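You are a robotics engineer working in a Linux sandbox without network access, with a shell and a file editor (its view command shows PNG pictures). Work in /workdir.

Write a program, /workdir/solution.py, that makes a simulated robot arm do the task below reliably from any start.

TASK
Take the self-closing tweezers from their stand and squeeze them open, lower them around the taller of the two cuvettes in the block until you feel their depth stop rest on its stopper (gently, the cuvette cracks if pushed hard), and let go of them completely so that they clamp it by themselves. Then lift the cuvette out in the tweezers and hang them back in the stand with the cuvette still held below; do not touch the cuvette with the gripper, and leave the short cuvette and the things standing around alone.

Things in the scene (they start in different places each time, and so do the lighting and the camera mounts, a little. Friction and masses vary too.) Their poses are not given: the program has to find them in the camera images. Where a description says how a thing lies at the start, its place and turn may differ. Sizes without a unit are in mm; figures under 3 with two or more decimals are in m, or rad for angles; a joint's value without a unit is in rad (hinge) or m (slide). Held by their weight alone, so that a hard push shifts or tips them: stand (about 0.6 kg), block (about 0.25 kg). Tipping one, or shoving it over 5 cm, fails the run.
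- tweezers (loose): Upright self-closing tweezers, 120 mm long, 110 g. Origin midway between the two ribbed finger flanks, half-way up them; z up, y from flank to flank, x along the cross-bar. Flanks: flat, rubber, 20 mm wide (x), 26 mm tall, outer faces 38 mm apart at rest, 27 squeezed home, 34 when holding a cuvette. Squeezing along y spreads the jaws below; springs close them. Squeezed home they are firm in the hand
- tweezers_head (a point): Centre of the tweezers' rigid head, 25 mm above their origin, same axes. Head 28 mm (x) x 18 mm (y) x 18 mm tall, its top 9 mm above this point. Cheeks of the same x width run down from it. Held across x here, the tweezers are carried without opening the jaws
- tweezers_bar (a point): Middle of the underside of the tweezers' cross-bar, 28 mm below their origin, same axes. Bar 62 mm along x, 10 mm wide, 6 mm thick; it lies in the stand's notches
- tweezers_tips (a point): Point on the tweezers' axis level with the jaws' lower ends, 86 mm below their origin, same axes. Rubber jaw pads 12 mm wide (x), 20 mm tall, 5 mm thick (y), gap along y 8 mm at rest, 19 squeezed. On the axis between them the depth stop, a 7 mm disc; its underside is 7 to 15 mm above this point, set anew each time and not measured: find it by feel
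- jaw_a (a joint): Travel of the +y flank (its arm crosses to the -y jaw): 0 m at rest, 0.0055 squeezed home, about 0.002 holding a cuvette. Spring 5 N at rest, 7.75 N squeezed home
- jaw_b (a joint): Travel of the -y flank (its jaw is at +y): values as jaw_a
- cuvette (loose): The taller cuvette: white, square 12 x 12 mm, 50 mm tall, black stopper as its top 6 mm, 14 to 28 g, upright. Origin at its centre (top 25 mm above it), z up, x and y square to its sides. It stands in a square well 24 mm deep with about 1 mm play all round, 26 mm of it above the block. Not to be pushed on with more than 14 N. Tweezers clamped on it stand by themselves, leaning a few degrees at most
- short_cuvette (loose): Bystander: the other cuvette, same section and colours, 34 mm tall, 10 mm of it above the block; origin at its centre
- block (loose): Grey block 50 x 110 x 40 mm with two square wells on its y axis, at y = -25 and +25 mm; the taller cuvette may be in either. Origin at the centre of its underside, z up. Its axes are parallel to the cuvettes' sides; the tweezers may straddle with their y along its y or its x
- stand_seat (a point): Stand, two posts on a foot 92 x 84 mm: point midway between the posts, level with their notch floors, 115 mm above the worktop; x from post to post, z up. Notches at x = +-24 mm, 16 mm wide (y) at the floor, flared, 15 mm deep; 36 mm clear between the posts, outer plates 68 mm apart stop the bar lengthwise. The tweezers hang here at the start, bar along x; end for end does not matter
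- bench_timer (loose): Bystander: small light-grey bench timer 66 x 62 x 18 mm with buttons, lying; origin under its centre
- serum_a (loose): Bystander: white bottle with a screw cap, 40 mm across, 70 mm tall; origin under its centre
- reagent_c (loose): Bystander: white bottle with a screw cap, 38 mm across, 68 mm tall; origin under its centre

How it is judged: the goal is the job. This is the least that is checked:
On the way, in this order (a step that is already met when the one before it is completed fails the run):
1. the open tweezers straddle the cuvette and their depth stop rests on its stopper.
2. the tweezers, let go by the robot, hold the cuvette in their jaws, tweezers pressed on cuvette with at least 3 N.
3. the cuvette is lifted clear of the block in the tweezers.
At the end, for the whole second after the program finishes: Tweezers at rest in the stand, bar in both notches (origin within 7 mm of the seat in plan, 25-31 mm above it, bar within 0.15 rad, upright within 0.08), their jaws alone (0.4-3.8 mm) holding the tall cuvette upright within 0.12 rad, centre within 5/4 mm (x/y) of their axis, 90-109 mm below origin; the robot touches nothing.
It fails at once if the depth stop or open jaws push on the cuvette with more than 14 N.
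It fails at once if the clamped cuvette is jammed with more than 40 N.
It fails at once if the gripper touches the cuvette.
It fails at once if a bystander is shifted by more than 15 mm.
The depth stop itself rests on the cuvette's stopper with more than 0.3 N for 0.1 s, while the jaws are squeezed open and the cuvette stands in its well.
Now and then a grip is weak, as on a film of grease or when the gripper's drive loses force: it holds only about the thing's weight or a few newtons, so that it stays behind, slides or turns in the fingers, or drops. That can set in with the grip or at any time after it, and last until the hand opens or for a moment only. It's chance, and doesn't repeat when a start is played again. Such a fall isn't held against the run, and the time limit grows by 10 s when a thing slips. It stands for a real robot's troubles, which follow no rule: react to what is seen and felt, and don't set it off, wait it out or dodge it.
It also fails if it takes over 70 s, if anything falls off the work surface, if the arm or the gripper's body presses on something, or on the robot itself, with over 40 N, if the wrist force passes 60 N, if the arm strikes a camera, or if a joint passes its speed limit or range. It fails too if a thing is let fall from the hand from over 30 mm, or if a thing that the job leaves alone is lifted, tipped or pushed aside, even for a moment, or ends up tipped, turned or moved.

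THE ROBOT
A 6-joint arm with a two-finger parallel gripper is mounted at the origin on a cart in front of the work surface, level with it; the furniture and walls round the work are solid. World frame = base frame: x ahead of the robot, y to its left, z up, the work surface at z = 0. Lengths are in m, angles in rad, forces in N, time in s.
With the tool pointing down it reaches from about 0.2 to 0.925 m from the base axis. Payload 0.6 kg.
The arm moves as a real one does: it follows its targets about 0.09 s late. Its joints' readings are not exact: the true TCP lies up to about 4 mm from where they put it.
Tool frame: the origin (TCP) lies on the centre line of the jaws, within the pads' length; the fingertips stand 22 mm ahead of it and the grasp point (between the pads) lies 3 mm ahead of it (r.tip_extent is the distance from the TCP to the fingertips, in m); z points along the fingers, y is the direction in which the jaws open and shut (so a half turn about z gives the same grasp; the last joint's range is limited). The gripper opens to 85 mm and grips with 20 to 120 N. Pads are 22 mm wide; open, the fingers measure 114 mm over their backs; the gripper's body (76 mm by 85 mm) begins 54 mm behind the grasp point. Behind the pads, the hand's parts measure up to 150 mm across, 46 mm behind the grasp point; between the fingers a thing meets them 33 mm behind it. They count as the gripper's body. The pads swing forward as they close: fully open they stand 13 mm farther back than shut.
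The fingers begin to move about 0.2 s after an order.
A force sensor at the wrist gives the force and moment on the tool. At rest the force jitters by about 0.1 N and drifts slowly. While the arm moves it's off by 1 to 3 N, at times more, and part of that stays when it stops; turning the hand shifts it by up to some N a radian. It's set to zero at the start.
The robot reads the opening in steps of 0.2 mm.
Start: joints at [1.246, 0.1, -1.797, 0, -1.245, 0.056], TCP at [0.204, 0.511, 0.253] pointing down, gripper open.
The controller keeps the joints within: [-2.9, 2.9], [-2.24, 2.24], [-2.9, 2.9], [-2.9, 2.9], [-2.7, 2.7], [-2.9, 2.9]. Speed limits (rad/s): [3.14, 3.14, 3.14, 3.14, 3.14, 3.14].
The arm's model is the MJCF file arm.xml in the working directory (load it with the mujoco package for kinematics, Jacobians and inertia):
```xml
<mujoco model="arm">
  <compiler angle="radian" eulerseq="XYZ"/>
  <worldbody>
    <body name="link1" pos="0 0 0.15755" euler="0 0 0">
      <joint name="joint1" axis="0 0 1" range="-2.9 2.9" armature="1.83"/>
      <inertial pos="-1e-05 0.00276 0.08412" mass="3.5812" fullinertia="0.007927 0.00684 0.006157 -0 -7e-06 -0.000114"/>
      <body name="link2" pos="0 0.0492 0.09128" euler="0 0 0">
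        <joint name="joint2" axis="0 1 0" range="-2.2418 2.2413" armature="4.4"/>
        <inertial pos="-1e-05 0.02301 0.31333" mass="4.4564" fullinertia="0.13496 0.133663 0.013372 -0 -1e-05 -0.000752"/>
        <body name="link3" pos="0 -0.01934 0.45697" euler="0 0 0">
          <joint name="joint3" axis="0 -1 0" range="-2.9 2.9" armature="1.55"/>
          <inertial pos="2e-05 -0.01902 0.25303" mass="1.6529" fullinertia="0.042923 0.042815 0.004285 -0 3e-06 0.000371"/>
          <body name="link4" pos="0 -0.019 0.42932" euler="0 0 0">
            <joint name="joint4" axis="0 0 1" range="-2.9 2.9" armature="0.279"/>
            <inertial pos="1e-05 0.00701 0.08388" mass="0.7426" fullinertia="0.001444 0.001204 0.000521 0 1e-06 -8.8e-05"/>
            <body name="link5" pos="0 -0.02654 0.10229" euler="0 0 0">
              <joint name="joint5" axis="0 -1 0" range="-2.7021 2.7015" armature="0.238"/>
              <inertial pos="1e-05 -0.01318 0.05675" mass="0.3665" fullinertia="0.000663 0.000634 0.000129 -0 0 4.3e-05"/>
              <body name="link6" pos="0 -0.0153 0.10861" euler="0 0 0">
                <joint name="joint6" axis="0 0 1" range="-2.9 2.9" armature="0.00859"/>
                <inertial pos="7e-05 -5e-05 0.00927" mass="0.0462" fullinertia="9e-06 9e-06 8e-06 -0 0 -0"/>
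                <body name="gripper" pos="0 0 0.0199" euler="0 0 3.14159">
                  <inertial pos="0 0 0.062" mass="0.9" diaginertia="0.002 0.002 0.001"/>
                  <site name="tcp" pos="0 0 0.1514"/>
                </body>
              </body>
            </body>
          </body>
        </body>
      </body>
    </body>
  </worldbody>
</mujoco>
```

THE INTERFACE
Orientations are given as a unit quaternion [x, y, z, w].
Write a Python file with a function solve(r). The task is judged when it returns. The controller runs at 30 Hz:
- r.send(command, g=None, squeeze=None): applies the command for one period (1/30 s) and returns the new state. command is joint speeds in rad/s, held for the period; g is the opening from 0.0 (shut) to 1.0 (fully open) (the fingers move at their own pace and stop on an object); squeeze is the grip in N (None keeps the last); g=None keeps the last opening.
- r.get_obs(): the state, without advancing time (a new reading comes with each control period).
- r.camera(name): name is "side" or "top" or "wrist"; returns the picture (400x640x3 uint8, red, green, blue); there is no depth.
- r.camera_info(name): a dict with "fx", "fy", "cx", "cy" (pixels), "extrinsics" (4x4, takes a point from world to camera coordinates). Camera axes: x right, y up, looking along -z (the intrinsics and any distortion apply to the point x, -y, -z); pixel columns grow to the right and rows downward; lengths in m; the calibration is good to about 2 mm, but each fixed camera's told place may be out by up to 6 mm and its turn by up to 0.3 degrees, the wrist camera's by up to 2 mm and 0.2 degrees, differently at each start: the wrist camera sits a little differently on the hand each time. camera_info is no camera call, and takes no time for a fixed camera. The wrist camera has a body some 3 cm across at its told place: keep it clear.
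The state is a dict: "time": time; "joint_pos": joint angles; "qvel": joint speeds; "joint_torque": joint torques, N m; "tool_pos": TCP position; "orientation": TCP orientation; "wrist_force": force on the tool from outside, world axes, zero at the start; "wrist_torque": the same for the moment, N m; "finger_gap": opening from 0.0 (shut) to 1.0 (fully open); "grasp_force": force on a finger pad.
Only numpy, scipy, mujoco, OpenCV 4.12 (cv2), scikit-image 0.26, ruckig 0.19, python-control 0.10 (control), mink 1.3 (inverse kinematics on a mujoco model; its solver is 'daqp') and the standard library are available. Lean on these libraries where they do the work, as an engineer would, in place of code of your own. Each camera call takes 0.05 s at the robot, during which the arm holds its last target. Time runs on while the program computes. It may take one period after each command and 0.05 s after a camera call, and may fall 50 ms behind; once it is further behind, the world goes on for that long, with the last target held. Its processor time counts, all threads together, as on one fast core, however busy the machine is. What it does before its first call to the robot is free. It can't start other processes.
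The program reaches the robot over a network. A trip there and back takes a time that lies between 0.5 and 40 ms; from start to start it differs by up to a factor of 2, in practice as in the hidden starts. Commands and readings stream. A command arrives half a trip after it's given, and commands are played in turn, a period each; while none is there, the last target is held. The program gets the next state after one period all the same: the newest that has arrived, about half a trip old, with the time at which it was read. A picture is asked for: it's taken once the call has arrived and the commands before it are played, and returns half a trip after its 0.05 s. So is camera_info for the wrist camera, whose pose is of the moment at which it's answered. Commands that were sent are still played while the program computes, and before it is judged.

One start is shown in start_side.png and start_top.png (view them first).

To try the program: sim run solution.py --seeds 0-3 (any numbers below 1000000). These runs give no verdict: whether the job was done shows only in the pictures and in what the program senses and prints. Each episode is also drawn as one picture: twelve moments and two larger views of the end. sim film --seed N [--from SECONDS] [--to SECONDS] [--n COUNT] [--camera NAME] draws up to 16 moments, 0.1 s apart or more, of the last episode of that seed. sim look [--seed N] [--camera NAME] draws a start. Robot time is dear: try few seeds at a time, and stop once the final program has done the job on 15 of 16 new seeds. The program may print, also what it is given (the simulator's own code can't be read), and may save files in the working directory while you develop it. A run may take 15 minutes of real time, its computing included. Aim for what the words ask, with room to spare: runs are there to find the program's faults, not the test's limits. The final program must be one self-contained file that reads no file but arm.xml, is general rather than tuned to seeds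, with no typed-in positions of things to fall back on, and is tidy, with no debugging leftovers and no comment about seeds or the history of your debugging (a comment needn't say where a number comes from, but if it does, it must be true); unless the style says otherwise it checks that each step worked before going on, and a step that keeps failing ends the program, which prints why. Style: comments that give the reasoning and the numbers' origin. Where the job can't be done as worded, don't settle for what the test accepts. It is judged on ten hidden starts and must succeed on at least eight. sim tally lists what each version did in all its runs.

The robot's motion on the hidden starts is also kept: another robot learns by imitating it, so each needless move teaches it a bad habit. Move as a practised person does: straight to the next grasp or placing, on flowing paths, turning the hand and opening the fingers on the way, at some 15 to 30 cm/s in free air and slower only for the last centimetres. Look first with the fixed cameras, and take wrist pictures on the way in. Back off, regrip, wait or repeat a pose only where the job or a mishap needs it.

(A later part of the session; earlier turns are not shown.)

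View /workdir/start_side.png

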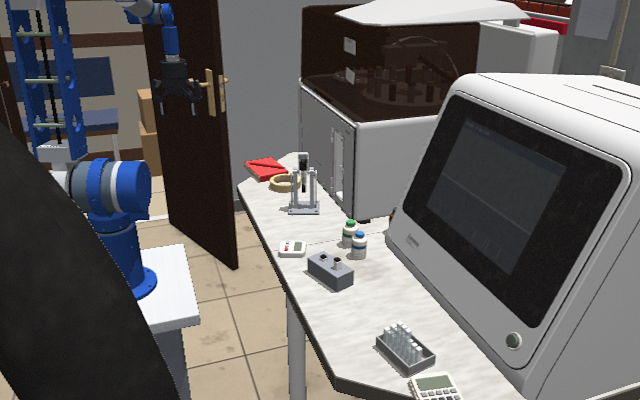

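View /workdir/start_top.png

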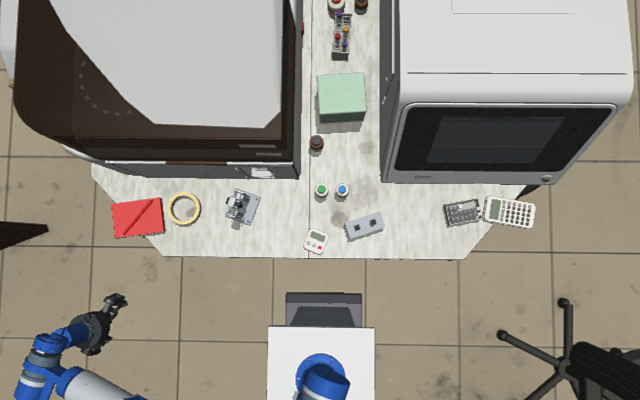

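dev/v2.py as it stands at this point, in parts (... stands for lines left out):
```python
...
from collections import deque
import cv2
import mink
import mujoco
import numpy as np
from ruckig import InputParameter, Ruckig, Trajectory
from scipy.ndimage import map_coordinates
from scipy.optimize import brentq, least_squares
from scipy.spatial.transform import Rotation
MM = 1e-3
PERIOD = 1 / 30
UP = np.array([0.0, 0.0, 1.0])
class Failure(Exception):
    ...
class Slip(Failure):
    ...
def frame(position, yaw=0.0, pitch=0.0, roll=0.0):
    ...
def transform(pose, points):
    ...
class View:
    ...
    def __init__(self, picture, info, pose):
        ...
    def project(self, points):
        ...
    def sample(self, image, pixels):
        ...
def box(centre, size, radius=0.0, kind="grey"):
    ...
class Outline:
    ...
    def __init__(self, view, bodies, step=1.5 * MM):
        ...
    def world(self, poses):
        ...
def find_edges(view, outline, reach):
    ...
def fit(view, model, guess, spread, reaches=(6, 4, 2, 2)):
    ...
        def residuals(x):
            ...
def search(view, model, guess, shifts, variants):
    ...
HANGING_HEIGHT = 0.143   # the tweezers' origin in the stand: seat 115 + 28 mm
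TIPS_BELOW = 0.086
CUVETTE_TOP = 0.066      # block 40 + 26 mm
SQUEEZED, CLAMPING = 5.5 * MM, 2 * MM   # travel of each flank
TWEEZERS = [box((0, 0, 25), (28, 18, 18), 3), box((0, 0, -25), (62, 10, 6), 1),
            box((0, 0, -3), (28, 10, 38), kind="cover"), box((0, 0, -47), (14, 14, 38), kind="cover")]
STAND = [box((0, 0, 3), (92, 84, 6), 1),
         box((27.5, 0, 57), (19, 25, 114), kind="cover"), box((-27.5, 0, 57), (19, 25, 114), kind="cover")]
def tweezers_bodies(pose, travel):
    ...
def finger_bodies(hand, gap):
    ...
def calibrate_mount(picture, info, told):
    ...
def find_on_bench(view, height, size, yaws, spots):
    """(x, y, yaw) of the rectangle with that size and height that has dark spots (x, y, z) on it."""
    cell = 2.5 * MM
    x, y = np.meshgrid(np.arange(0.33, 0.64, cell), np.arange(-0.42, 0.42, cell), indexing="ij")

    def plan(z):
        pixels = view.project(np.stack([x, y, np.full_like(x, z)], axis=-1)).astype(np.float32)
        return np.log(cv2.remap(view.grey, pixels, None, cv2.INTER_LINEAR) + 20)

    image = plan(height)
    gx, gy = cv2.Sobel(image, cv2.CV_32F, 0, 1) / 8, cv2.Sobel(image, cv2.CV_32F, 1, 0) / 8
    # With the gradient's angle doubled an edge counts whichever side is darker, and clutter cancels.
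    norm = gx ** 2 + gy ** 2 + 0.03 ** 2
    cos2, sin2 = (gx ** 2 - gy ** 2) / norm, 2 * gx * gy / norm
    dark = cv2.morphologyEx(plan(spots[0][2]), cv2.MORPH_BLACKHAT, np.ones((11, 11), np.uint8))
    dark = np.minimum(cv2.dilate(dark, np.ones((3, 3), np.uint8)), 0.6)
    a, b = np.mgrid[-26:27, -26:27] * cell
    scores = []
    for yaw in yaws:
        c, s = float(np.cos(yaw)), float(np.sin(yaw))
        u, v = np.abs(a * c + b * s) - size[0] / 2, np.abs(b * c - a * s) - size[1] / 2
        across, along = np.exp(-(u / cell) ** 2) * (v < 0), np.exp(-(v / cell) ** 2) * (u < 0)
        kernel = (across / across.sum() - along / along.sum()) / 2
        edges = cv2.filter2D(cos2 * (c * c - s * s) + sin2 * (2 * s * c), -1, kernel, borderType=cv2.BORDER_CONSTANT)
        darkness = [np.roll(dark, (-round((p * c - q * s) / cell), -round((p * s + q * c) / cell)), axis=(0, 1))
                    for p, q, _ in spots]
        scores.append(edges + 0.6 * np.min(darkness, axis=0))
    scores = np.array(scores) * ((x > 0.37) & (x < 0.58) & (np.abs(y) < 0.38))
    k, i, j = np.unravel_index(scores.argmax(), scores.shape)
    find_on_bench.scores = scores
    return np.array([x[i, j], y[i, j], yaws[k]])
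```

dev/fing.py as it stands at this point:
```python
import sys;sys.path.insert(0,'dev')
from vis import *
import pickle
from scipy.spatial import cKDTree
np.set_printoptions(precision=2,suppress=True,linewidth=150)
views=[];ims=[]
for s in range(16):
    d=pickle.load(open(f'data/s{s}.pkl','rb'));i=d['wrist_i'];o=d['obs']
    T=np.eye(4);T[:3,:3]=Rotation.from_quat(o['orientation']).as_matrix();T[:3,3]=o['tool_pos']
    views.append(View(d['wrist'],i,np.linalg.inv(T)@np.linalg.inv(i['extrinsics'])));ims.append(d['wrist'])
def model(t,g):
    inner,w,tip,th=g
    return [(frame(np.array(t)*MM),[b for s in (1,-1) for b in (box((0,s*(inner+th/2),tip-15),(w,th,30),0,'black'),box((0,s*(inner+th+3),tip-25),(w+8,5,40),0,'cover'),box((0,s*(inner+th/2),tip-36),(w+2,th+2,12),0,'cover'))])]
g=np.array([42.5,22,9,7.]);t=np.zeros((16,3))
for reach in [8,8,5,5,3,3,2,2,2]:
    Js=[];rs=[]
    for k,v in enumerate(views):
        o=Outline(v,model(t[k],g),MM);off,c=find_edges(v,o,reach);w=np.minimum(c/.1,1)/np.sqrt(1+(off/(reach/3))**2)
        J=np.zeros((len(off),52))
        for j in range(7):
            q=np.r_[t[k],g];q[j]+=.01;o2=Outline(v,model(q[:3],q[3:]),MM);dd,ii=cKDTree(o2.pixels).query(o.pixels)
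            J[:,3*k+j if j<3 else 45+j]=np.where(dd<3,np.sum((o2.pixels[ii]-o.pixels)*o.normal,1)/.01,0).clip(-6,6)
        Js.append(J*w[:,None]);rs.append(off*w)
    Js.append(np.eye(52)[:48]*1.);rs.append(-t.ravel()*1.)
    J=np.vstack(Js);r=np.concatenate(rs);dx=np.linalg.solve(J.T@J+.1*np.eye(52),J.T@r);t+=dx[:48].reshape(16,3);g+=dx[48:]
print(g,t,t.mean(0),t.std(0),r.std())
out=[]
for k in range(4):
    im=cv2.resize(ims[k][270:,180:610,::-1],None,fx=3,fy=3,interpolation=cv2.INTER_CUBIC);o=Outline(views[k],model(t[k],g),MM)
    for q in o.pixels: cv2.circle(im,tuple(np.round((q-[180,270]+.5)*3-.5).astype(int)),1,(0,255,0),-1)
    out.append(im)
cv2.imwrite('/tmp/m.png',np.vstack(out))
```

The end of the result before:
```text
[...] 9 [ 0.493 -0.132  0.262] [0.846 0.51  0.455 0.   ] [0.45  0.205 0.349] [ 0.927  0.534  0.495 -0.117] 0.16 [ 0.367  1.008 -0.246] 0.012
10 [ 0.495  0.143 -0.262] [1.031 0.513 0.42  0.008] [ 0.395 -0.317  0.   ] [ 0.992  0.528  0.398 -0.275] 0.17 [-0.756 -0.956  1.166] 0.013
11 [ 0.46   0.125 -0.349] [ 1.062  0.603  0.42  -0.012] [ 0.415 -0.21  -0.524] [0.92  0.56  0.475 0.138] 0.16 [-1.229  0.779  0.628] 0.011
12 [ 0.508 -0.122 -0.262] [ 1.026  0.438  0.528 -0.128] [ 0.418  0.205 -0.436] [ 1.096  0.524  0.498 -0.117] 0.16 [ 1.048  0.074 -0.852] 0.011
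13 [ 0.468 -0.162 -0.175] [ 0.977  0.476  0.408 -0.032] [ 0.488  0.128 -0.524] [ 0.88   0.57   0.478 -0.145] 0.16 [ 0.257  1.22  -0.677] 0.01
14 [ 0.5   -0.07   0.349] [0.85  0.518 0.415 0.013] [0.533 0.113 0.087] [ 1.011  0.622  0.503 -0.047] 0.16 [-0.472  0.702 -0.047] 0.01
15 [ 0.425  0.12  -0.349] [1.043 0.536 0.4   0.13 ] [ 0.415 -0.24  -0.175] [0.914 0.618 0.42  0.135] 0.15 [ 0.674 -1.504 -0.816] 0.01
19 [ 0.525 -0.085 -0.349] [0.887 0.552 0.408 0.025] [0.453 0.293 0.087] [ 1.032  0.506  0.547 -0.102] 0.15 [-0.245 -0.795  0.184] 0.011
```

```bash
cd /workdir; grep -v "find_on_bench.scores" dev/v2.py > solution.py; cat >> solution.py <<'E'


def hand_frame(hand):
    """Pose of the shut fingertips for hand = (x, y, z, yaw, tilt). The hand points down; tilt
    leans it about the fingers' closing axis, away from the side its camera is on."""
    return frame(hand[:3], hand[3], -hand[4], np.pi)


class Arm:
    """Moves the hand along the sum of jerk-limited straight strokes, so that a stroke begun
    before the last has ended rounds the corner between them."""

    LEVER = np.array([1, 1, 1, 0.2, 0.3])   # m of path that a unit of each coordinate counts for

    def __init__(self, robot):
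        model = mujoco.MjModel.from_xml_path("arm.xml")
        self.robot, self.state = robot, robot.get_obs()
        self.joints = mink.Configuration(model, np.array(self.state["joint_pos"]))
        self.task = mink.FrameTask("tcp", "site", position_cost=1.0, orientation_cost=0.3)
        self.goal = self.measured()
        self.strokes = []
        self.opening, self.squeeze = 0.085, 40.0
        self.held_width = None
        self.forces = deque(maxlen=12)

    def pose(self):
        pose = np.eye(4)
        pose[:3, :3] = Rotation.from_quat(self.state["orientation"]).as_matrix()
        pose[:3, 3] = self.state["tool_pos"] + self.robot.tip_extent * pose[:3, 2]
        return pose

    def measured(self):
        pose = self.pose()
        return np.r_[pose[:3, 3], np.arctan2(pose[0, 1], -pose[1, 1]), np.arcsin(pose[2, 0])]

    def gap(self):
        return 0.085 * self.state["finger_gap"]

    def to_go(self):
        return sum((direction * (length - profile.at_time(age)[0][0])
                    for direction, length, profile, age in self.strokes), np.zeros(5))

    def start(self, goal, speed=0.3, acceleration=0.9):
        length = np.linalg.norm((goal - self.goal) * self.LEVER)
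        if length > 1e-6:
            limits, profile = InputParameter(1), Trajectory(1)
            limits.target_position, limits.max_velocity = [length], [speed]
            limits.max_acceleration, limits.max_jerk = [acceleration], [6.0]
            Ruckig(1).calculate(limits, profile)
            self.strokes.append([(goal - self.goal) / length, length, profile, 0.0])
        self.goal = np.array(goal)

    def step(self):
        for stroke in self.strokes:
            stroke[3] += PERIOD
        self.strokes = [stroke for stroke in self.strokes if stroke[3] < stroke[2].duration]
        tcp = hand_frame(self.goal - self.to_go()) @ frame((0, 0, -self.robot.tip_extent))
        self.task.set_target(mink.SE3.from_matrix(tcp))
        before = self.joints.q
        for _ in range(2):
            self.joints.integrate_inplace(mink.solve_ik(self.joints, [self.task], PERIOD, "daqp", 1e-9), PERIOD)
        self.state = self.robot.send((self.joints.q - before) / PERIOD, self.opening / 0.085, self.squeeze)
        self.forces.append(self.state["wrist_force"][2])

    def move(self, goal, speed=0.3, within=0.0):
        """Go to goal; return when the target is within that distance of it."""
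        self.start(goal, speed)
        while self.strokes and np.linalg.norm(self.to_go() * self.LEVER) >= within:
            self.step()

    def wait(self, seconds):
        for _ in range(round(seconds / PERIOD)):
            self.step()

    def feel_down(self, depth, speed, force):
        """Lower the hand until it is borne with that force. False if it is not within depth."""
        self.start(shifted(self.goal, -depth * UP), speed)
        while self.strokes:
            self.step()
            # The sensor's offset changes with every move, so only a fresh rise counts.
            if self.forces[-1] - np.median(list(self.forces)[:7]) > force:
                # The target runs ahead of the arm: take it back to where the arm is.
                self.strokes, self.goal = [], np.r_[self.goal[:2], self.measured()[2], self.goal[3:]]
                return True
        return False

    def grip(self, width, squeeze):
        """Close on something of that width."""
        self.opening, self.squeeze = 0.0, squeeze
        gaps = []
        while len(gaps) < 9 or (gaps[-3] - gaps[-1] > 0.3 * MM and len(gaps) < 45):
            self.step()
            gaps.append(self.gap())
        print("grip", self.gap(), self.state["grasp_force"])

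    def release(self, opening, clear):
        """Open the fingers; return as soon as they are clear."""
        self.opening, self.held_width = opening, None
        for _ in range(45):
            self.step()
            if self.gap() > clear:
                return
        raise Failure("the fingers do not open")


def shifted(hand, offset):
    return np.r_[hand[:3] + offset, hand[3:]]


def hand_at(origin, yaw, grip, pitch=0.0):
    """The hand for the tweezers at origin; grip is the fingertips' (x, z, tilt) in the tweezers' axes."""
    return np.r_[transform(frame(origin, yaw, pitch), (grip[0], 0, grip[1])), yaw, grip[2] - pitch]


def side_towards(place, yaw, other):
    """Unit vector along the y axis of a thing at place, on the side where other lies."""
    axis = np.array([-np.sin(yaw), np.cos(yaw), 0.0])
    return axis * np.sign(axis[:2] @ (other[:2] - place[:2]))


def clearing_tilt(place, mount):
    """The least tilt that keeps the wrist camera off the tall analyser when working at place."""
    # Measured in the fixed cameras' pictures: its face is at x = 0.595 for y > 0.07. The other
    # analyser leans back out of the way. The camera's centre stays 15 mm (its body) + 17 mm off.
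    def clearance(tilt):
        camera = (hand_frame((0, 0, 0, 0, tilt)) @ mount)[:2, 3]
        return 0.595 - 0.032 - place[0] - camera[0] - 0.4 * abs(camera[1])

    if place[1] < 0 or clearance(0) > 0:
        return 0.0
    return brentq(clearance, 0, 0.55) if clearance(0.55) > 0 else 0.55


class Job:
    def __init__(self, robot):
        self.robot, self.arm = robot, Arm(robot)
        top_info, self.wrist_info = robot.camera_info("top"), robot.camera_info("wrist")
        top = View(robot.camera("top"), top_info, np.linalg.inv(top_info["extrinsics"]))
        told = np.linalg.inv(self.wrist_info["extrinsics"] @ self.arm.pose())
        self.mount = calibrate_mount(robot.camera("wrist"), self.wrist_info, told)
        yaws = np.radians(np.arange(-45, 46, 5))
        x, y, self.stand_yaw = find_on_bench(top, 0.006, (0.092, 0.084), yaws,
                                             [(0, 0.017, HANGING_HEIGHT), (0, -0.017, HANGING_HEIGHT)])
        self.seat = np.array([x, y, HANGING_HEIGHT])
        x, y, self.block_yaw = find_on_bench(top, 0.04, (0.05, 0.11), yaws, [(0, 0.025, 0.058), (0, -0.025, 0.058)])
        self.block = np.array([x, y, 0.0])
        self.tilt = max(clearing_tilt(place, self.mount) for place in (self.seat, self.block))
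        print("top", self.seat, self.stand_yaw, self.block, self.block_yaw, self.tilt)

    def look(self):
        """A wrist picture, and the fingers as they hide it."""
        self.arm.wait(2 * PERIOD)
        picture = self.robot.camera("wrist")
        self.arm.state = self.robot.get_obs()
        hand = self.arm.pose()
        return View(picture, self.wrist_info, hand @ self.mount), finger_bodies(hand, self.arm.gap())

    def see_stand(self, travel):
        view, fingers = self.look()

        def model(p):
            stand = frame(p[:3], p[3])
            return ([(stand @ frame(-HANGING_HEIGHT * UP), STAND)]
                    + tweezers_bodies(stand @ frame((p[4], p[5], 0), p[6]), p[7]) + fingers)

        guess = np.r_[self.seat, self.stand_yaw, 0, 0, 0, travel]
        guess = search(view, model, guess, 16 * MM, [np.eye(8)[3] * turn for turn in (-0.05, 0, 0.05)])
        p, support = fit(view, model, guess, [3 * MM, 3 * MM, 3 * MM, 0.05, MM, MM, 0.02, MM])
        print("stand", p, support)
        return p

    def take_tweezers(self):
        arm = self.arm
        self.grip = np.array([0.010 * np.tan(self.tilt), -0.010, self.tilt])
        arm.opening = 0.064
        arm.move(shifted(hand_at(self.seat, self.stand_yaw, self.grip), 0.065 * UP))
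        p = self.see_stand(0)
        self.seat, self.stand_yaw = p[:3], p[3]
        origin = transform(frame(p[:3], p[3]), (p[4], p[5], 0))
        hand = hand_at(origin, p[3] + p[6], self.grip)
        arm.start(np.r_[hand[:2], arm.goal[2], hand[3:]])
        arm.move(hand, 0.15, within=3 * MM)
        arm.grip(0.027, 40)

    def carry_to_block(self):
        arm = self.arm
        height = 0.095 + TIPS_BELOW
        out = side_towards(self.seat, self.stand_yaw, self.block)
        lifted = hand_at(np.r_[self.seat[:2], height], self.stand_yaw, self.grip)
        arm.move(lifted, 0.15, within=0.020)
        arm.move(shifted(lifted, 0.04 * out), within=0.025)
        beside = (self.block + 0.065 * side_towards(self.block, self.block_yaw, self.seat)
                  + frame((0, 0, 0), self.block_yaw)[:3, 0] * -0.035 * self.tilt)
        arm.move(hand_at(np.r_[beside[:2], height], self.block_yaw, self.grip))

    def see_cuvette(self):
        view, fingers = self.look()
        held = self.arm.pose() @ np.linalg.inv(hand_frame((self.grip[0], 0, self.grip[1], 0, self.grip[2])))
        covers = [(pose, [part[:3] + ("cover",) for part in parts])
                  for pose, parts in tweezers_bodies(held, SQUEEZED) + fingers]

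        def cuvette(top):
            return [box((0, 0, top - 3), (11.5, 11.5, 6), 1, "black"), box((0, 0, (top + 34) / 2), (12, 12, top - 46))]

        results = []
        for side in (1, -1):
            def model(p):
                block = frame(p[:3], p[3])
                return [(block @ frame((p[4], 0.025 * side + p[5], 0)), cuvette(66)),
                        (block @ frame((p[6], -0.025 * side + p[7], 0)), cuvette(50)),
                        (block, [box((0, 0, 20), (50, 110, 40))])] + covers

            guess = np.r_[self.block[:2], self.seat[2] - HANGING_HEIGHT, self.block_yaw, 0, 0, 0, 0]
            guess = search(view, model, guess, 16 * MM, [np.eye(8)[3] * turn for turn in (-0.05, 0, 0.05)])
            p, support = fit(view, model, guess, [3 * MM, 3 * MM, 2 * MM, 0.05] + [0.5 * MM] * 4, (4, 3, 2))
            print("block", side, p, support)
            results.append((support, transform(model(p)[0][0], CUVETTE_TOP * UP), p[3]))
        support, self.stopper, self.block_yaw = max(results, key=lambda item: item[0])

    def clamp_cuvette(self):
        arm = self.arm
        level = hand_at(self.stopper + TIPS_BELOW * UP, self.block_yaw, self.grip)
        arm.move(shifted(level, 0.012 * UP), within=4 * MM)
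        arm.move(shifted(level, -4 * MM * UP), 0.04, within=1 * MM)
        touched = arm.feel_down(0.014, 0.006, 1.5)
        print("touch", touched, (arm.goal - level)[2])
        self.clamped = self.stopper + (TIPS_BELOW + (arm.goal - level)[2]) * UP
        arm.wait(0.1)
        arm.release(0.060, 0.046)

    def take_head(self):
        arm = self.arm
        tip = 0.016 + 0.011 * np.sin(self.tilt)
        self.grip = np.array([(0.025 - tip) * np.tan(self.tilt), tip, self.tilt])
        arm.move(hand_at(self.clamped, self.block_yaw, self.grip), 0.15)
        view, fingers = self.look()
        # They lean about the cuvette's foot, as far as its play in the well allows.
        below = self.clamped[2] - self.stopper[2] + 0.038

        def pose(p):
            return frame(self.clamped - below * UP + p[2:5], self.block_yaw + p[5], p[0] / below, p[1] / below) @ frame(below * UP)

        def model(p):
            return tweezers_bodies(pose(p), p[6]) + fingers

        guess = search(view, model, np.r_[np.zeros(6), CLAMPING], 12 * MM, [np.zeros(7)])
        p, support = fit(view, model, guess, [3 * MM, 3 * MM, MM, MM, MM, 0.03, MM])
        print("clamped", p, support)
        pitch = p[0] / below
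        axes = frame(self.clamped, self.block_yaw)
        x, _, z = transform(np.linalg.inv(axes), pose(p)[:3, 3])
        self.grip[2] += pitch
        arm.start(hand_at(transform(axes, (x, 0, z)), self.block_yaw, self.grip, pitch))
        arm.grip(0.018, 60)

    def hang_up(self):
        arm = self.arm
        height = 0.085 + 0.050 + self.clamped[2] - self.stopper[2]
        rise = height - self.clamped[2]
        arm.move(shifted(arm.goal, rise * UP), 0.15, within=rise - 0.045)
        above = hand_at(np.r_[self.seat[:2], height], self.stand_yaw, self.grip)
        arm.move(shifted(above, 0.055 * side_towards(self.seat, self.stand_yaw, self.block)), within=0.035)
        arm.move(above)
        self.look()
        seated = hand_at(self.seat, self.stand_yaw, self.grip)
        arm.move(shifted(seated, 0.004 * UP), 0.15, within=MM)
        touched = arm.feel_down(0.008, 0.010, 2.0)
        print("seat", touched, (arm.goal - seated)[2])
        arm.release(0.060, 0.040)
        arm.move(shifted(arm.goal, 0.035 * UP), 0.15)
        self.see_stand(CLAMPING)


def solve(r):
    job = Job(r)
    job.take_tweezers()
    job.carry_to_block()
    job.see_cuvette()
    job.clamp_cuvette()
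    job.take_head()
    job.hang_up()
E
cat > dev/wrap.py <<'E'

# ---- development wrapper ----
import pickle as _pk, traceback as _tb, time as _tm
_solve=solve;_fit=fit;_FITS=[]
np.set_printoptions(precision=4,suppress=True,linewidth=170)
def fit(view,model,*a,**k):
    out=_fit(view,model,*a,**k);_FITS.append((len(_P.pics)-1,view.info,view.pose,model(out[0]),out,_P.r.get_obs()['time']));return out
class _Proxy:
    def __init__(s,r): s.r=r;s.tip_extent=r.tip_extent;s.log=[];s.pics=[]
    def send(s,c,g=None,squeeze=None):
        o=s.r.send(c,g,squeeze);s.log.append((np.array(c),g,o));return o
    def get_obs(s): return s.r.get_obs()
    def camera_info(s,n): return s.r.camera_info(n)
    def camera(s,n):
        im=s.r.camera(n);s.pics.append((n,im,s.r.get_obs()));return im
def solve(r):
    global _P
    _P=_Proxy(r)
    try: _solve(_P)
    except Exception: print(_tb.format_exc())
    f='data/r_%.7f.pkl'%r.camera_info('top')['extrinsics'][0,3]
    side=r.camera('side')
    _pk.dump(dict(log=_P.log,pics=_P.pics,fits=_FITS,side=side,side_i=r.camera_info('side'),top_i=r.camera_info('top')),open(f,'wb'));print(f)
E
cat > dev/run.sh <<'E'
cd /workdir; cat ${2:-solution.py} dev/wrap.py > dev_run.py; sim run dev_run.py --seeds $1 > /tmp/o.txt; grep -v "data/r_" /tmp/o.txt
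python - <<'P'
import re,os
for s,f in re.findall(r'seed (\d+): (?:(?!seed \d+:).)*?(data/r_\S+)',open('/tmp/o.txt').read(),re.S): os.rename(f,f'data/run{s}.pkl')
P
E
cat > dev/show.py <<'E'
import sys;sys.path.insert(0,'.')
from solution import *
import pickle
rows=[]
for s in sys.argv[1:]:
    d=pickle.load(open(f'data/run{s}.pkl','rb'));row=[]
    for k,(n,im,o) in enumerate(d['pics']):
        if k<2: continue
        big=cv2.resize((255*(im[:,:,::-1]/255.)**.7).astype('u1'),None,fx=2,fy=2,interpolation=cv2.INTER_CUBIC)
        for kk,info,pose,bodies,out,t in d['fits']:
            if kk==k:
                ol=Outline(View(im,info,pose),bodies)
                for q,b in zip(ol.pixels,ol.black): big[int(q[1]*2+1),int(q[0]*2+1)]=(0,255,0) if b else (0,0,255)
        row.append(big[150:,380:1060] if len(sys.argv)<3 else big[150:,380:1060])
    rows+=row
while len(rows)%3: rows.append(0*rows[0])
cv2.imwrite('/tmp/m.png',np.vstack([np.hstack(rows[i:i+3]) for i in range(0,len(rows),3)]))
E
cat > dev/tr.py <<'E'
import sys,pickle,numpy as np
np.set_printoptions(precision=2,suppress=True,linewidth=170)
d=pickle.load(open(f'data/run{sys.argv[1]}.pkl','rb'));a,b=map(float,sys.argv[2:4]);st=int(sys.argv[4]) if len(sys.argv)>4 else 1
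for c,g,o in d['log'][::st]:
    if a<=o['time']<=b: print('%.2f'%o['time'],o['tool_pos']*1e3,o['wrist_force'],o['wrist_torque'],'g %.0f gap %.1f F %.1f'%(g*85,o['finger_gap']*85,o['grasp_force']))
E
bash dev/run.sh 0; python dev/show.py 0
```

View /tmp/m.png

```text
seed 0: ran (16.07 s, 0.33 s of it while the program computed)
  peaks (forces smoothed over 0.04 s; joint_speed as a share of its limit): {'wrist_N': 6.56, 'joint_speed': 0.34}
  printed:
    top [0.4675 0.1325 0.143 ] -0.3490658503988659 [ 0.445  -0.2475  0.    ] 0.08726646259971647 0.0
    stand [ 0.465   0.1294  0.1442 -0.3785 -0.0001 -0.0002  0.0018 -0.    ] 0.8780487804878049
    grip 0.02570005854800937 41.94141983985901
    block 1 [ 0.4415 -0.2493  0.0006  0.0823 -0.0012 -0.0011  0.0009  0.001 ] 0.6406926406926406
    block -1 [ 0.4416 -0.2492  0.0008  0.0802 -0.0001 -0.0001 -0.0001 -0.0002] 0.8268398268398268
    touch True -0.0068180481155340755
    clamped [ 0.0001  0.0002 -0.      0.0002 -0.0009  0.0012  0.0013] 0.9271844660194175
    grip 0.016509309133489462 62.44039535522461
    seat True -0.00030414227818539863
    stand [ 0.4648  0.1294  0.1438 -0.377   0.0004 -0.0002  0.0011  0.0014] 0.8925925925925926
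seed 0 drawn, picture: /workdir/pics/film_37_0.png
1 run
```

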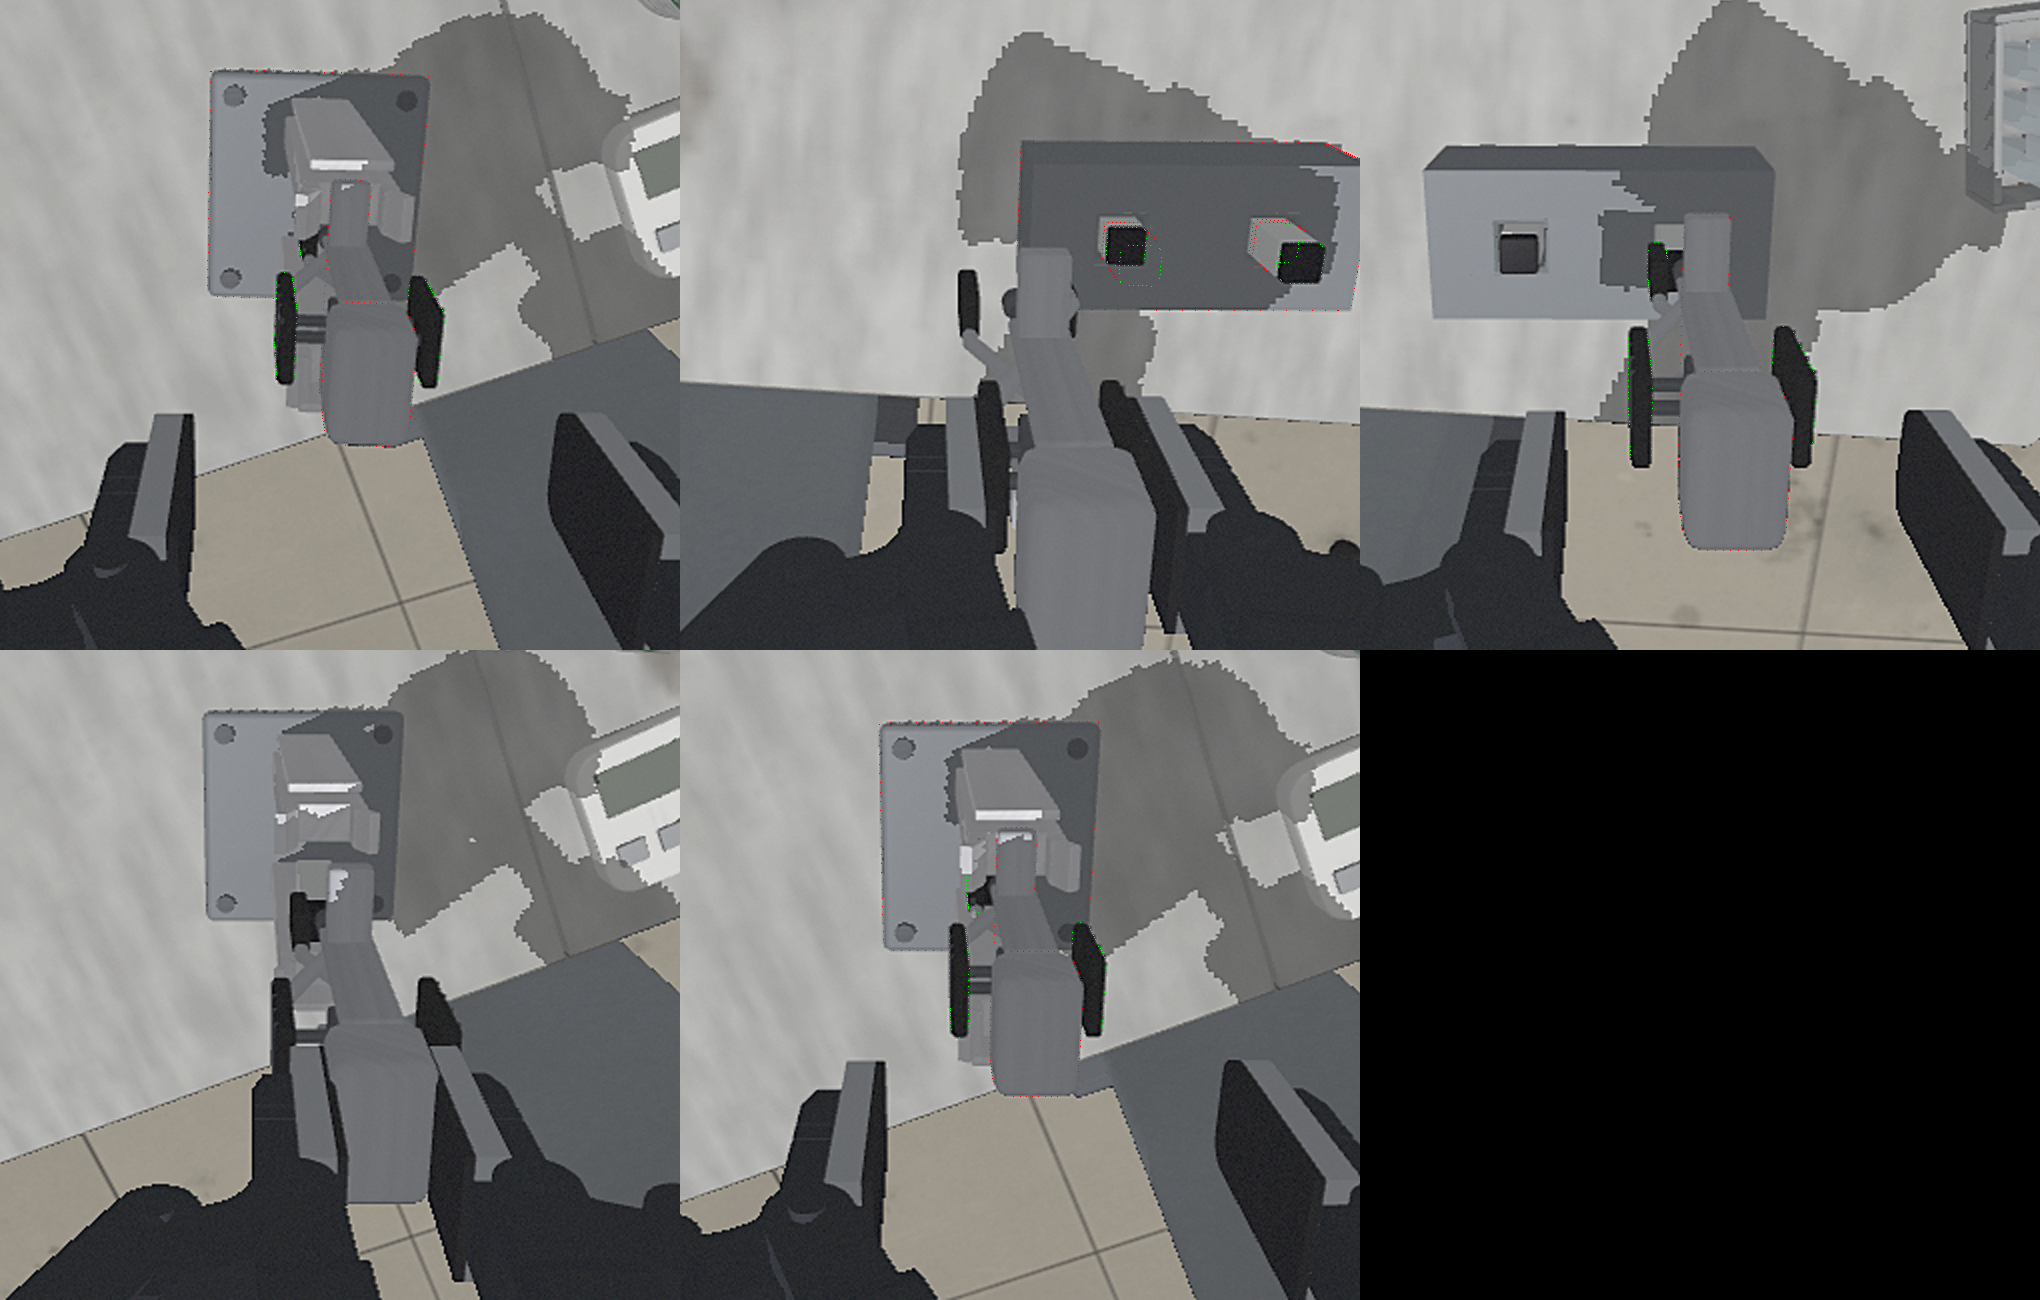

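View /workdir/pics/film_37_0.png

```bash
cd /workdir; cat > dev/pl.py <<'E'
import sys,pickle,numpy as np,cv2
rows=[]
for s in sys.argv[1:]:
    d=pickle.load(open(f'data/run{s}.pkl','rb'));L=d['log'];t=np.array([l[2]['time'] for l in L])
    im=np.full((420,1800,3),255,'u1');k=1780/max(t[-1],16)
    def P(v,y0,sc,c): cv2.polylines(im,[np.c_[t*k,y0-sc*np.array(v)].astype(np.int32)],False,c,1,cv2.LINE_AA)
    for x in range(int(t[-1])+1): cv2.line(im,(int(x*k),0),(int(x*k),420),(230,230,230));cv2.putText(im,str(x),(int(x*k),12),0,.4,(0,0,0))
    for y in range(20,220,50): cv2.line(im,(0,y),(1800,y),(230,230,230))
    F=np.array([l[2]['wrist_force'] for l in L]);p=np.array([l[2]['tool_pos'] for l in L])
    for i,c in enumerate([(0,0,255),(0,160,0),(255,0,0)]): P(F[:,i],120,10,c)
    P(p[:,2]-.13,410,1500,(0,0,0));P([l[2]['finger_gap'] for l in L],410,170,(200,0,200))
    P(np.r_[0,np.linalg.norm(np.diff(p,axis=0),axis=1)/np.maximum(np.diff(t),1e-3)],410,400,(0,160,200))
    cv2.putText(im,'seed '+s,(5,40),0,.6,(0,0,0));rows.append(im)
cv2.imwrite('/tmp/p.png',np.vstack(rows))
E
python dev/pl.py 0; python dev/tr.py 0 7 9.5
```

View /tmp/p.png

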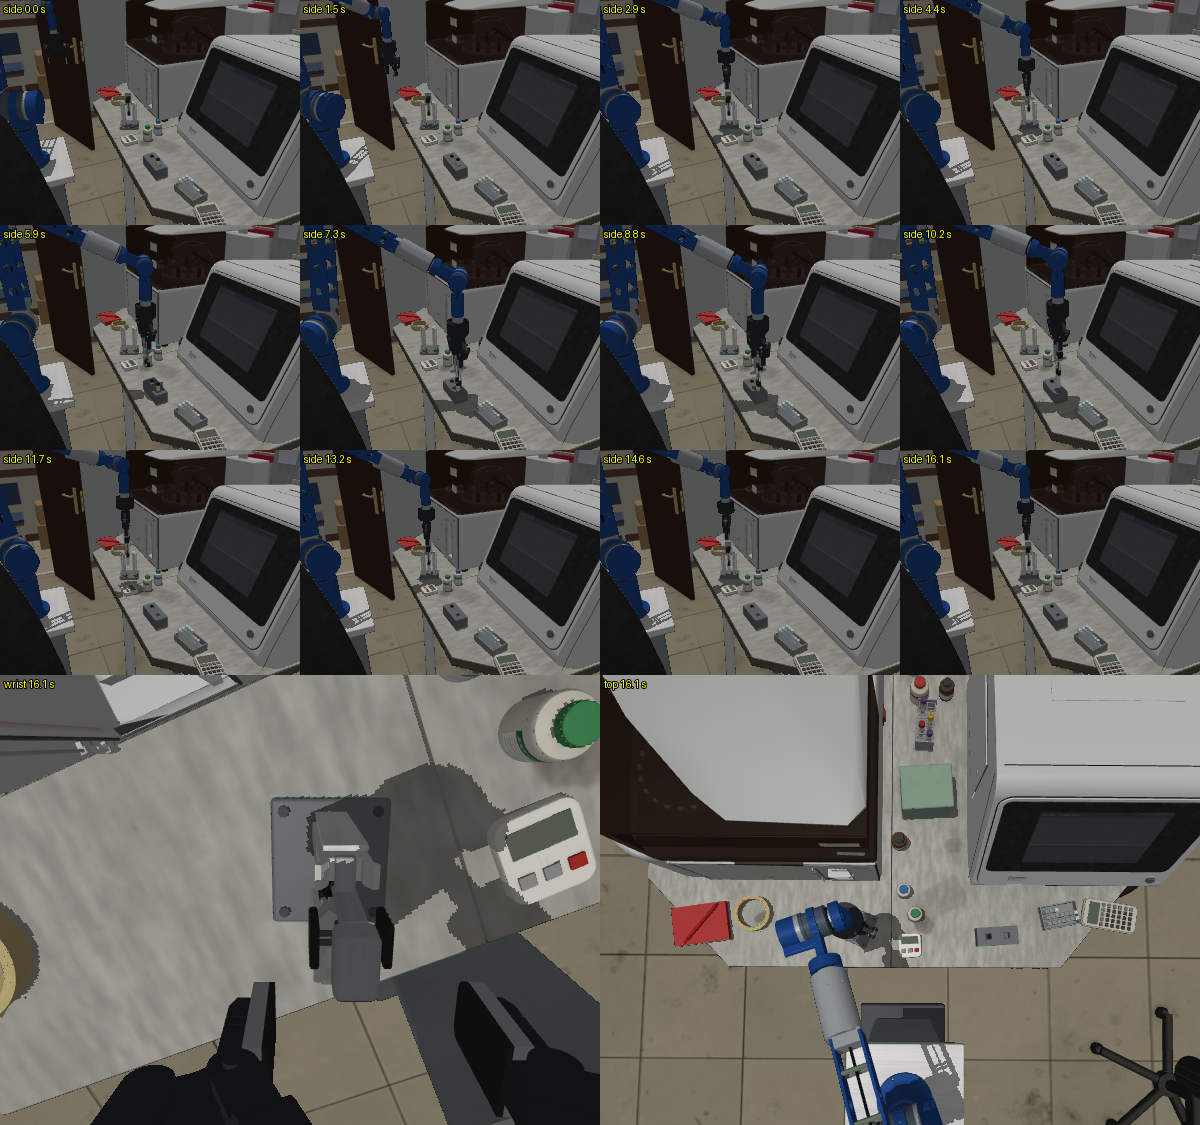

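```text
7.03 [ 443.39 -274.28  175.65] [ 1.58 -2.14 -1.14] [-0.09 -0.05 -0.02] g 0 gap 25.7 F 41.5
7.06 [ 443.61 -274.6   175.07] [ 1.34 -1.76 -0.81] [-0.07 -0.05 -0.02] g 0 gap 25.7 F 41.5
7.09 [ 443.89 -274.74  174.34] [ 1.39 -1.03 -0.66] [-0.04 -0.05 -0.01] g 0 gap 25.7 F 41.5
7.12 [ 444.06 -274.81  173.38] [ 1.4  -1.07 -0.24] [-0.05 -0.05 -0.02] g 0 gap 25.7 F 41.5
7.16 [ 444.02 -274.81  172.17] [ 1.9  -0.75  0.08] [-0.06 -0.05 -0.02] g 0 gap 25.7 F 41.5
7.19 [ 443.93 -274.74  170.84] [ 1.66 -1.11 -0.45] [-0.05 -0.05 -0.03] g 0 gap 25.7 F 41.5
7.22 [ 443.79 -274.65  169.37] [ 1.8  -1.12 -1.16] [-0.06 -0.05 -0.02] g 0 gap 25.7 F 41.5
7.26 [ 443.71 -274.55  167.93] [ 1.65 -0.98 -1.52] [-0.05 -0.05 -0.  ] g 0 gap 25.7 F 41.5
7.29 [ 443.62 -274.47  166.47] [ 1.34 -1.62 -1.44] [-0.06 -0.06 -0.02] g 0 gap 25.7 F 41.5
7.33 [ 443.62 -274.4   165.06] [ 2.16 -1.43 -1.2 ] [-0.07 -0.05 -0.01] g 0 gap 25.7 F 41.5
7.36 [ 443.58 -274.36  163.69] [ 1.87 -1.62 -0.96] [-0.05 -0.06 -0.01] g 0 gap 25.7 F 41.5
7.39 [ 443.53 -274.32  162.46] [ 1.51 -1.29 -0.48] [-0.05 -0.05 -0.03] g 0 gap 25.7 F 41.5
7.42 [ 443.47 -274.25  161.49] [ 1.3  -1.29 -1.34] [-0.06 -0.05 -0.01] g 0 gap 25.7 F 41.5
7.46 [ 443.39 -274.2   160.82] [ 1.65 -1.27 -1.46] [-0.05 -0.05 -0.02] g 0 gap 25.7 F 41.5
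7.49 [ 443.41 -274.2   160.41] [ 1.79 -1.44 -1.11] [-0.06 -0.05 -0.01] g 0 gap 25.7 F 41.5
7.53 [ 443.42 -274.2   160.15] [ 1.96 -1.36 -1.27] [-0.06 -0.05 -0.02] g 0 gap 25.7 F 41.5
7.56 [ 443.5  -274.25  160.03] [ 2.05 -1.35 -1.22] [-0.04 -0.07 -0.03] g 0 gap 25.7 F 41.5
7.59 [ 443.59 -274.3   159.93] [ 1.98 -1.4  -1.22] [-0.06 -0.06 -0.01] g 0 gap 25.7 F 41.5
7.62 [ 443.62 -274.35  159.79] [ 1.89 -1.34 -1.44] [-0.05 -0.07 -0.01] g 0 gap 25.7 F 41.5
7.66 [ 443.67 -274.33  159.64] [ 1.92 -1.37 -1.19] [-0.05 -0.08 -0.02] g 0 gap 25.7 F 41.5
7.69 [ 443.69 -274.35  159.49] [ 1.93 -1.19 -1.07] [-0.05 -0.07 -0.01] g 0 gap 25.7 F 41.5
7.72 [ 443.67 -274.33  159.27] [ 1.78 -1.2  -1.35] [-0.05 -0.06 -0.02] g 0 gap 25.7 F 41.5
7.76 [ 443.65 -274.32  159.01] [ 1.94 -1.13 -1.1 ] [-0.06 -0.07 -0.03] g 0 gap 25.7 F 41.5
7.79 [ 443.64 -274.33  158.83] [ 2.04 -1.05 -1.22] [-0.04 -0.05 -0.03] g 0 gap 25.7 F 41.5
7.83 [ 443.63 -274.32  158.61] [ 2.02 -1.16 -1.32] [-0.06 -0.06 -0.02] g 0 gap 25.7 F 41.5
7.86 [ 443.62 -274.28  158.38] [ 2.15 -1.31 -0.88] [-0.05 -0.08 -0.03] g 0 gap 25.7 F 41.5
7.89 [ 443.6  -274.29  158.14] [ 2.15 -1.16 -0.96] [-0.05 -0.06 -0.01] g 0 gap 25.7 F 41.5
7.92 [ 443.64 -274.29  157.98] [ 1.75 -0.9   0.99] [-0.04 -0.05 -0.03] g 0 gap 25.7 F 41.9
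7.96 [ 443.73 -274.37  157.96] [ 1.9  -1.28  1.88] [-0.03 -0.06 -0.01] g 0 gap 25.7 F 42.0
7.99 [ 443.76 -274.39  157.97] [ 1.89 -1.39  1.79] [-0.04 -0.05 -0.  ] g 0 gap 25.7 F 41.9
8.03 [ 443.76 -274.38  157.96] [ 1.86 -1.38  1.8 ] [-0.03 -0.03 -0.02] g 0 gap 25.7 F 41.9
8.06 [ 443.77 -274.38  157.93] [ 1.87 -1.27  1.82] [-0.03 -0.05 -0.01] g 60 gap 25.7 F 41.9
8.09 [ 443.75 -274.38  157.94] [ 1.86 -1.19  1.93] [-0.03 -0.04 -0.04] g 60 gap 25.7 F 41.9
8.12 [ 443.73 -274.37  157.94] [ 1.85 -1.26  1.87] [-0.04 -0.05 -0.03] g 60 gap 25.7 F 41.9
8.16 [ 443.75 -274.37  157.95] [ 1.83 -1.32  1.89] [-0.04 -0.06 -0.03] g 60 gap 25.7 F 41.9
8.19 [ 443.72 -274.34  157.96] [ 1.92 -1.21  2.01] [-0.03 -0.07 -0.02] g 60 gap 25.7 F 41.9
8.22 [ 443.69 -274.35  157.95] [ 1.9  -1.37  1.99] [-0.05 -0.06 -0.02] g 60 gap 25.7 F 41.9
8.26 [ 443.57 -274.28  157.8 ] [ 1.83 -1.37 -1.46] [-0.03 -0.03 -0.01] g 60 gap 29.3 F 7.1
8.29 [ 443.54 -274.29  157.83] [ 2.02 -1.21 -1.43] [-0.03 -0.06 -0.  ] g 60 gap 33.9 F 5.1
8.32 [ 443.57 -274.24  157.82] [ 1.86 -1.85  0.51] [-0.05 -0.06 -0.02] g 60 gap 38.8 F 0.0
8.36 [ 443.52 -274.25  157.77] [ 1.57 -1.83 -0.03] [-0.04 -0.05 -0.02] g 60 gap 43.7 F 0.0
8.39 [ 443.54 -274.28  157.85] [ 1.85 -1.66  0.49] [-0.06 -0.07 -0.  ] g 60 gap 48.7 F 0.0
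8.43 [ 443.51 -274.27  157.8 ] [ 1.68 -1.49 -0.04] [-0.06 -0.05 -0.03] g 60 gap 53.6 F 0.0
8.46 [ 443.51 -274.25  157.81] [ 1.87 -1.46  0.38] [-0.05 -0.08 -0.03] g 60 gap 58.4 F 0.0
8.49 [ 443.46 -274.26  157.82] [ 1.81 -1.48  0.08] [-0.06 -0.06 -0.02] g 60 gap 59.9 F 0.0
8.53 [ 443.33 -274.17  157.81] [ 1.85 -1.33 -0.09] [-0.08 -0.07 -0.02] g 60 gap 59.9 F 0.0
8.56 [ 443.06 -274.02  157.98] [ 1.78 -1.61 -0.39] [-0.04 -0.06 -0.02] g 60 gap 60.1 F 0.0
8.59 [ 442.79 -273.86  158.76] [ 1.68 -1.52 -1.15] [-0.06 -0.04 -0.01] g 60 gap 60.1 F 0.0
8.62 [ 442.58 -273.75  160.27] [ 1.58 -2.54 -1.4 ] [-0.04 -0.03 -0.01] g 60 gap 60.1 F 0.0
8.66 [ 442.52 -273.71  162.58] [ 1.57 -2.83 -1.43] [-0.04 -0.04 -0.02] g 60 gap 60.1 F 0.0
8.69 [ 442.61 -273.77  165.55] [ 1.37 -1.79 -0.69] [-0.06 -0.05 -0.02] g 60 gap 60.1 F 0.0
8.72 [ 442.86 -273.9   169.02] [ 2.55 -1.39  0.43] [-0.06 -0.04 -0.02] g 60 gap 60.1 F 0.0
8.76 [ 443.1  -274.03  172.6 ] [ 3.19 -1.03 -0.1 ] [-0.06 -0.07 -0.02] g 60 gap 60.1 F 0.0
8.79 [ 443.4  -274.2   176.11] [ 2.55 -1.42  0.09] [-0.05 -0.04 -0.01] g 60 gap 60.1 F 0.0
8.82 [ 443.69 -274.36  179.21] [ 1.6  -1.08 -0.94] [-0.05 -0.05 -0.02] g 60 gap 60.1 F 0.0
8.86 [ 443.95 -274.49  181.71] [ 1.16 -1.46 -0.32] [-0.06 -0.07 -0.03] g 60 gap 60.1 F 0.0
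8.89 [ 444.1  -274.57  183.37] [ 1.43 -1.92  0.38] [-0.06 -0.04 -0.01] g 60 gap 60.1 F 0.0
8.93 [ 444.16 -274.6   184.34] [ 1.39 -1.65  0.7 ] [-0.03 -0.04 -0.01] g 60 gap 60.1 F 0.0
8.96 [ 444.07 -274.57  184.66] [ 1.52 -1.86  0.23] [-0.06 -0.05 -0.03] g 60 gap 60.1 F 0.0
8.99 [ 443.98 -274.49  184.67] [ 1.42 -1.79  0.02] [-0.06 -0.05 -0.03] g 60 gap 60.1 F 0.0
9.07 [ 443.91 -274.46  184.67] [ 1.41 -1.73 -0.06] [-0.06 -0.04 -0.02] g 0 gap 60.1 F 0.0
9.11 [ 443.88 -274.46  184.66] [ 1.29 -1.74 -0.13] [-0.06 -0.05 -0.02] g 0 gap 60.1 F 0.0
9.14 [ 443.89 -274.47  184.67] [ 1.44 -1.6   0.08] [-0.06 -0.04 -0.03] g 0 gap 60.1 F 0.0
9.18 [ 443.88 -274.47  184.62] [ 1.39 -1.73  0.06] [-0.04 -0.04 -0.01] g 0 gap 60.1 F 0.0
9.21 [ 443.84 -274.44  184.38] [ 1.17 -2.04 -0.21] [-0.07 -0.04 -0.01] g 0 gap 60.1 F 0.0
9.24 [ 443.85 -274.43  184.12] [ 1.41 -1.62 -0.12] [-0.05 -0.05 -0.02] g 0 gap 60.1 F 0.0
9.28 [ 443.82 -274.42  183.86] [ 1.49 -1.59  0.14] [-0.05 -0.04 -0.02] g 0 gap 56.5 F 0.0
9.31 [ 443.77 -274.38  183.65] [ 1.48 -1.89 -0.14] [-0.05 -0.05 -0.03] g 0 gap 51.7 F 0.0
9.34 [ 443.74 -274.39  183.54] [ 1.7  -1.5  -0.07] [-0.07 -0.05 -0.03] g 0 gap 46.8 F 0.0
9.38 [ 443.69 -274.37  183.42] [ 1.68 -1.51  0.02] [-0.05 -0.06 -0.02] g 0 gap 41.9 F 0.0
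9.41 [ 443.68 -274.32  183.33] [ 1.51 -1.52  0.1 ] [-0.06 -0.06 -0.01] g 0 gap 36.9 F 0.0
9.44 [ 443.67 -274.34  183.28] [ 1.48 -1.5   0.14] [-0.05 -0.06 -0.01] g 0 gap 31.8 F 0.0
9.47 [ 443.66 -274.36  183.28] [ 1.66 -1.59 -0.03] [-0.05 -0.06 -0.02] g 0 gap 26.9 F 0.0
```

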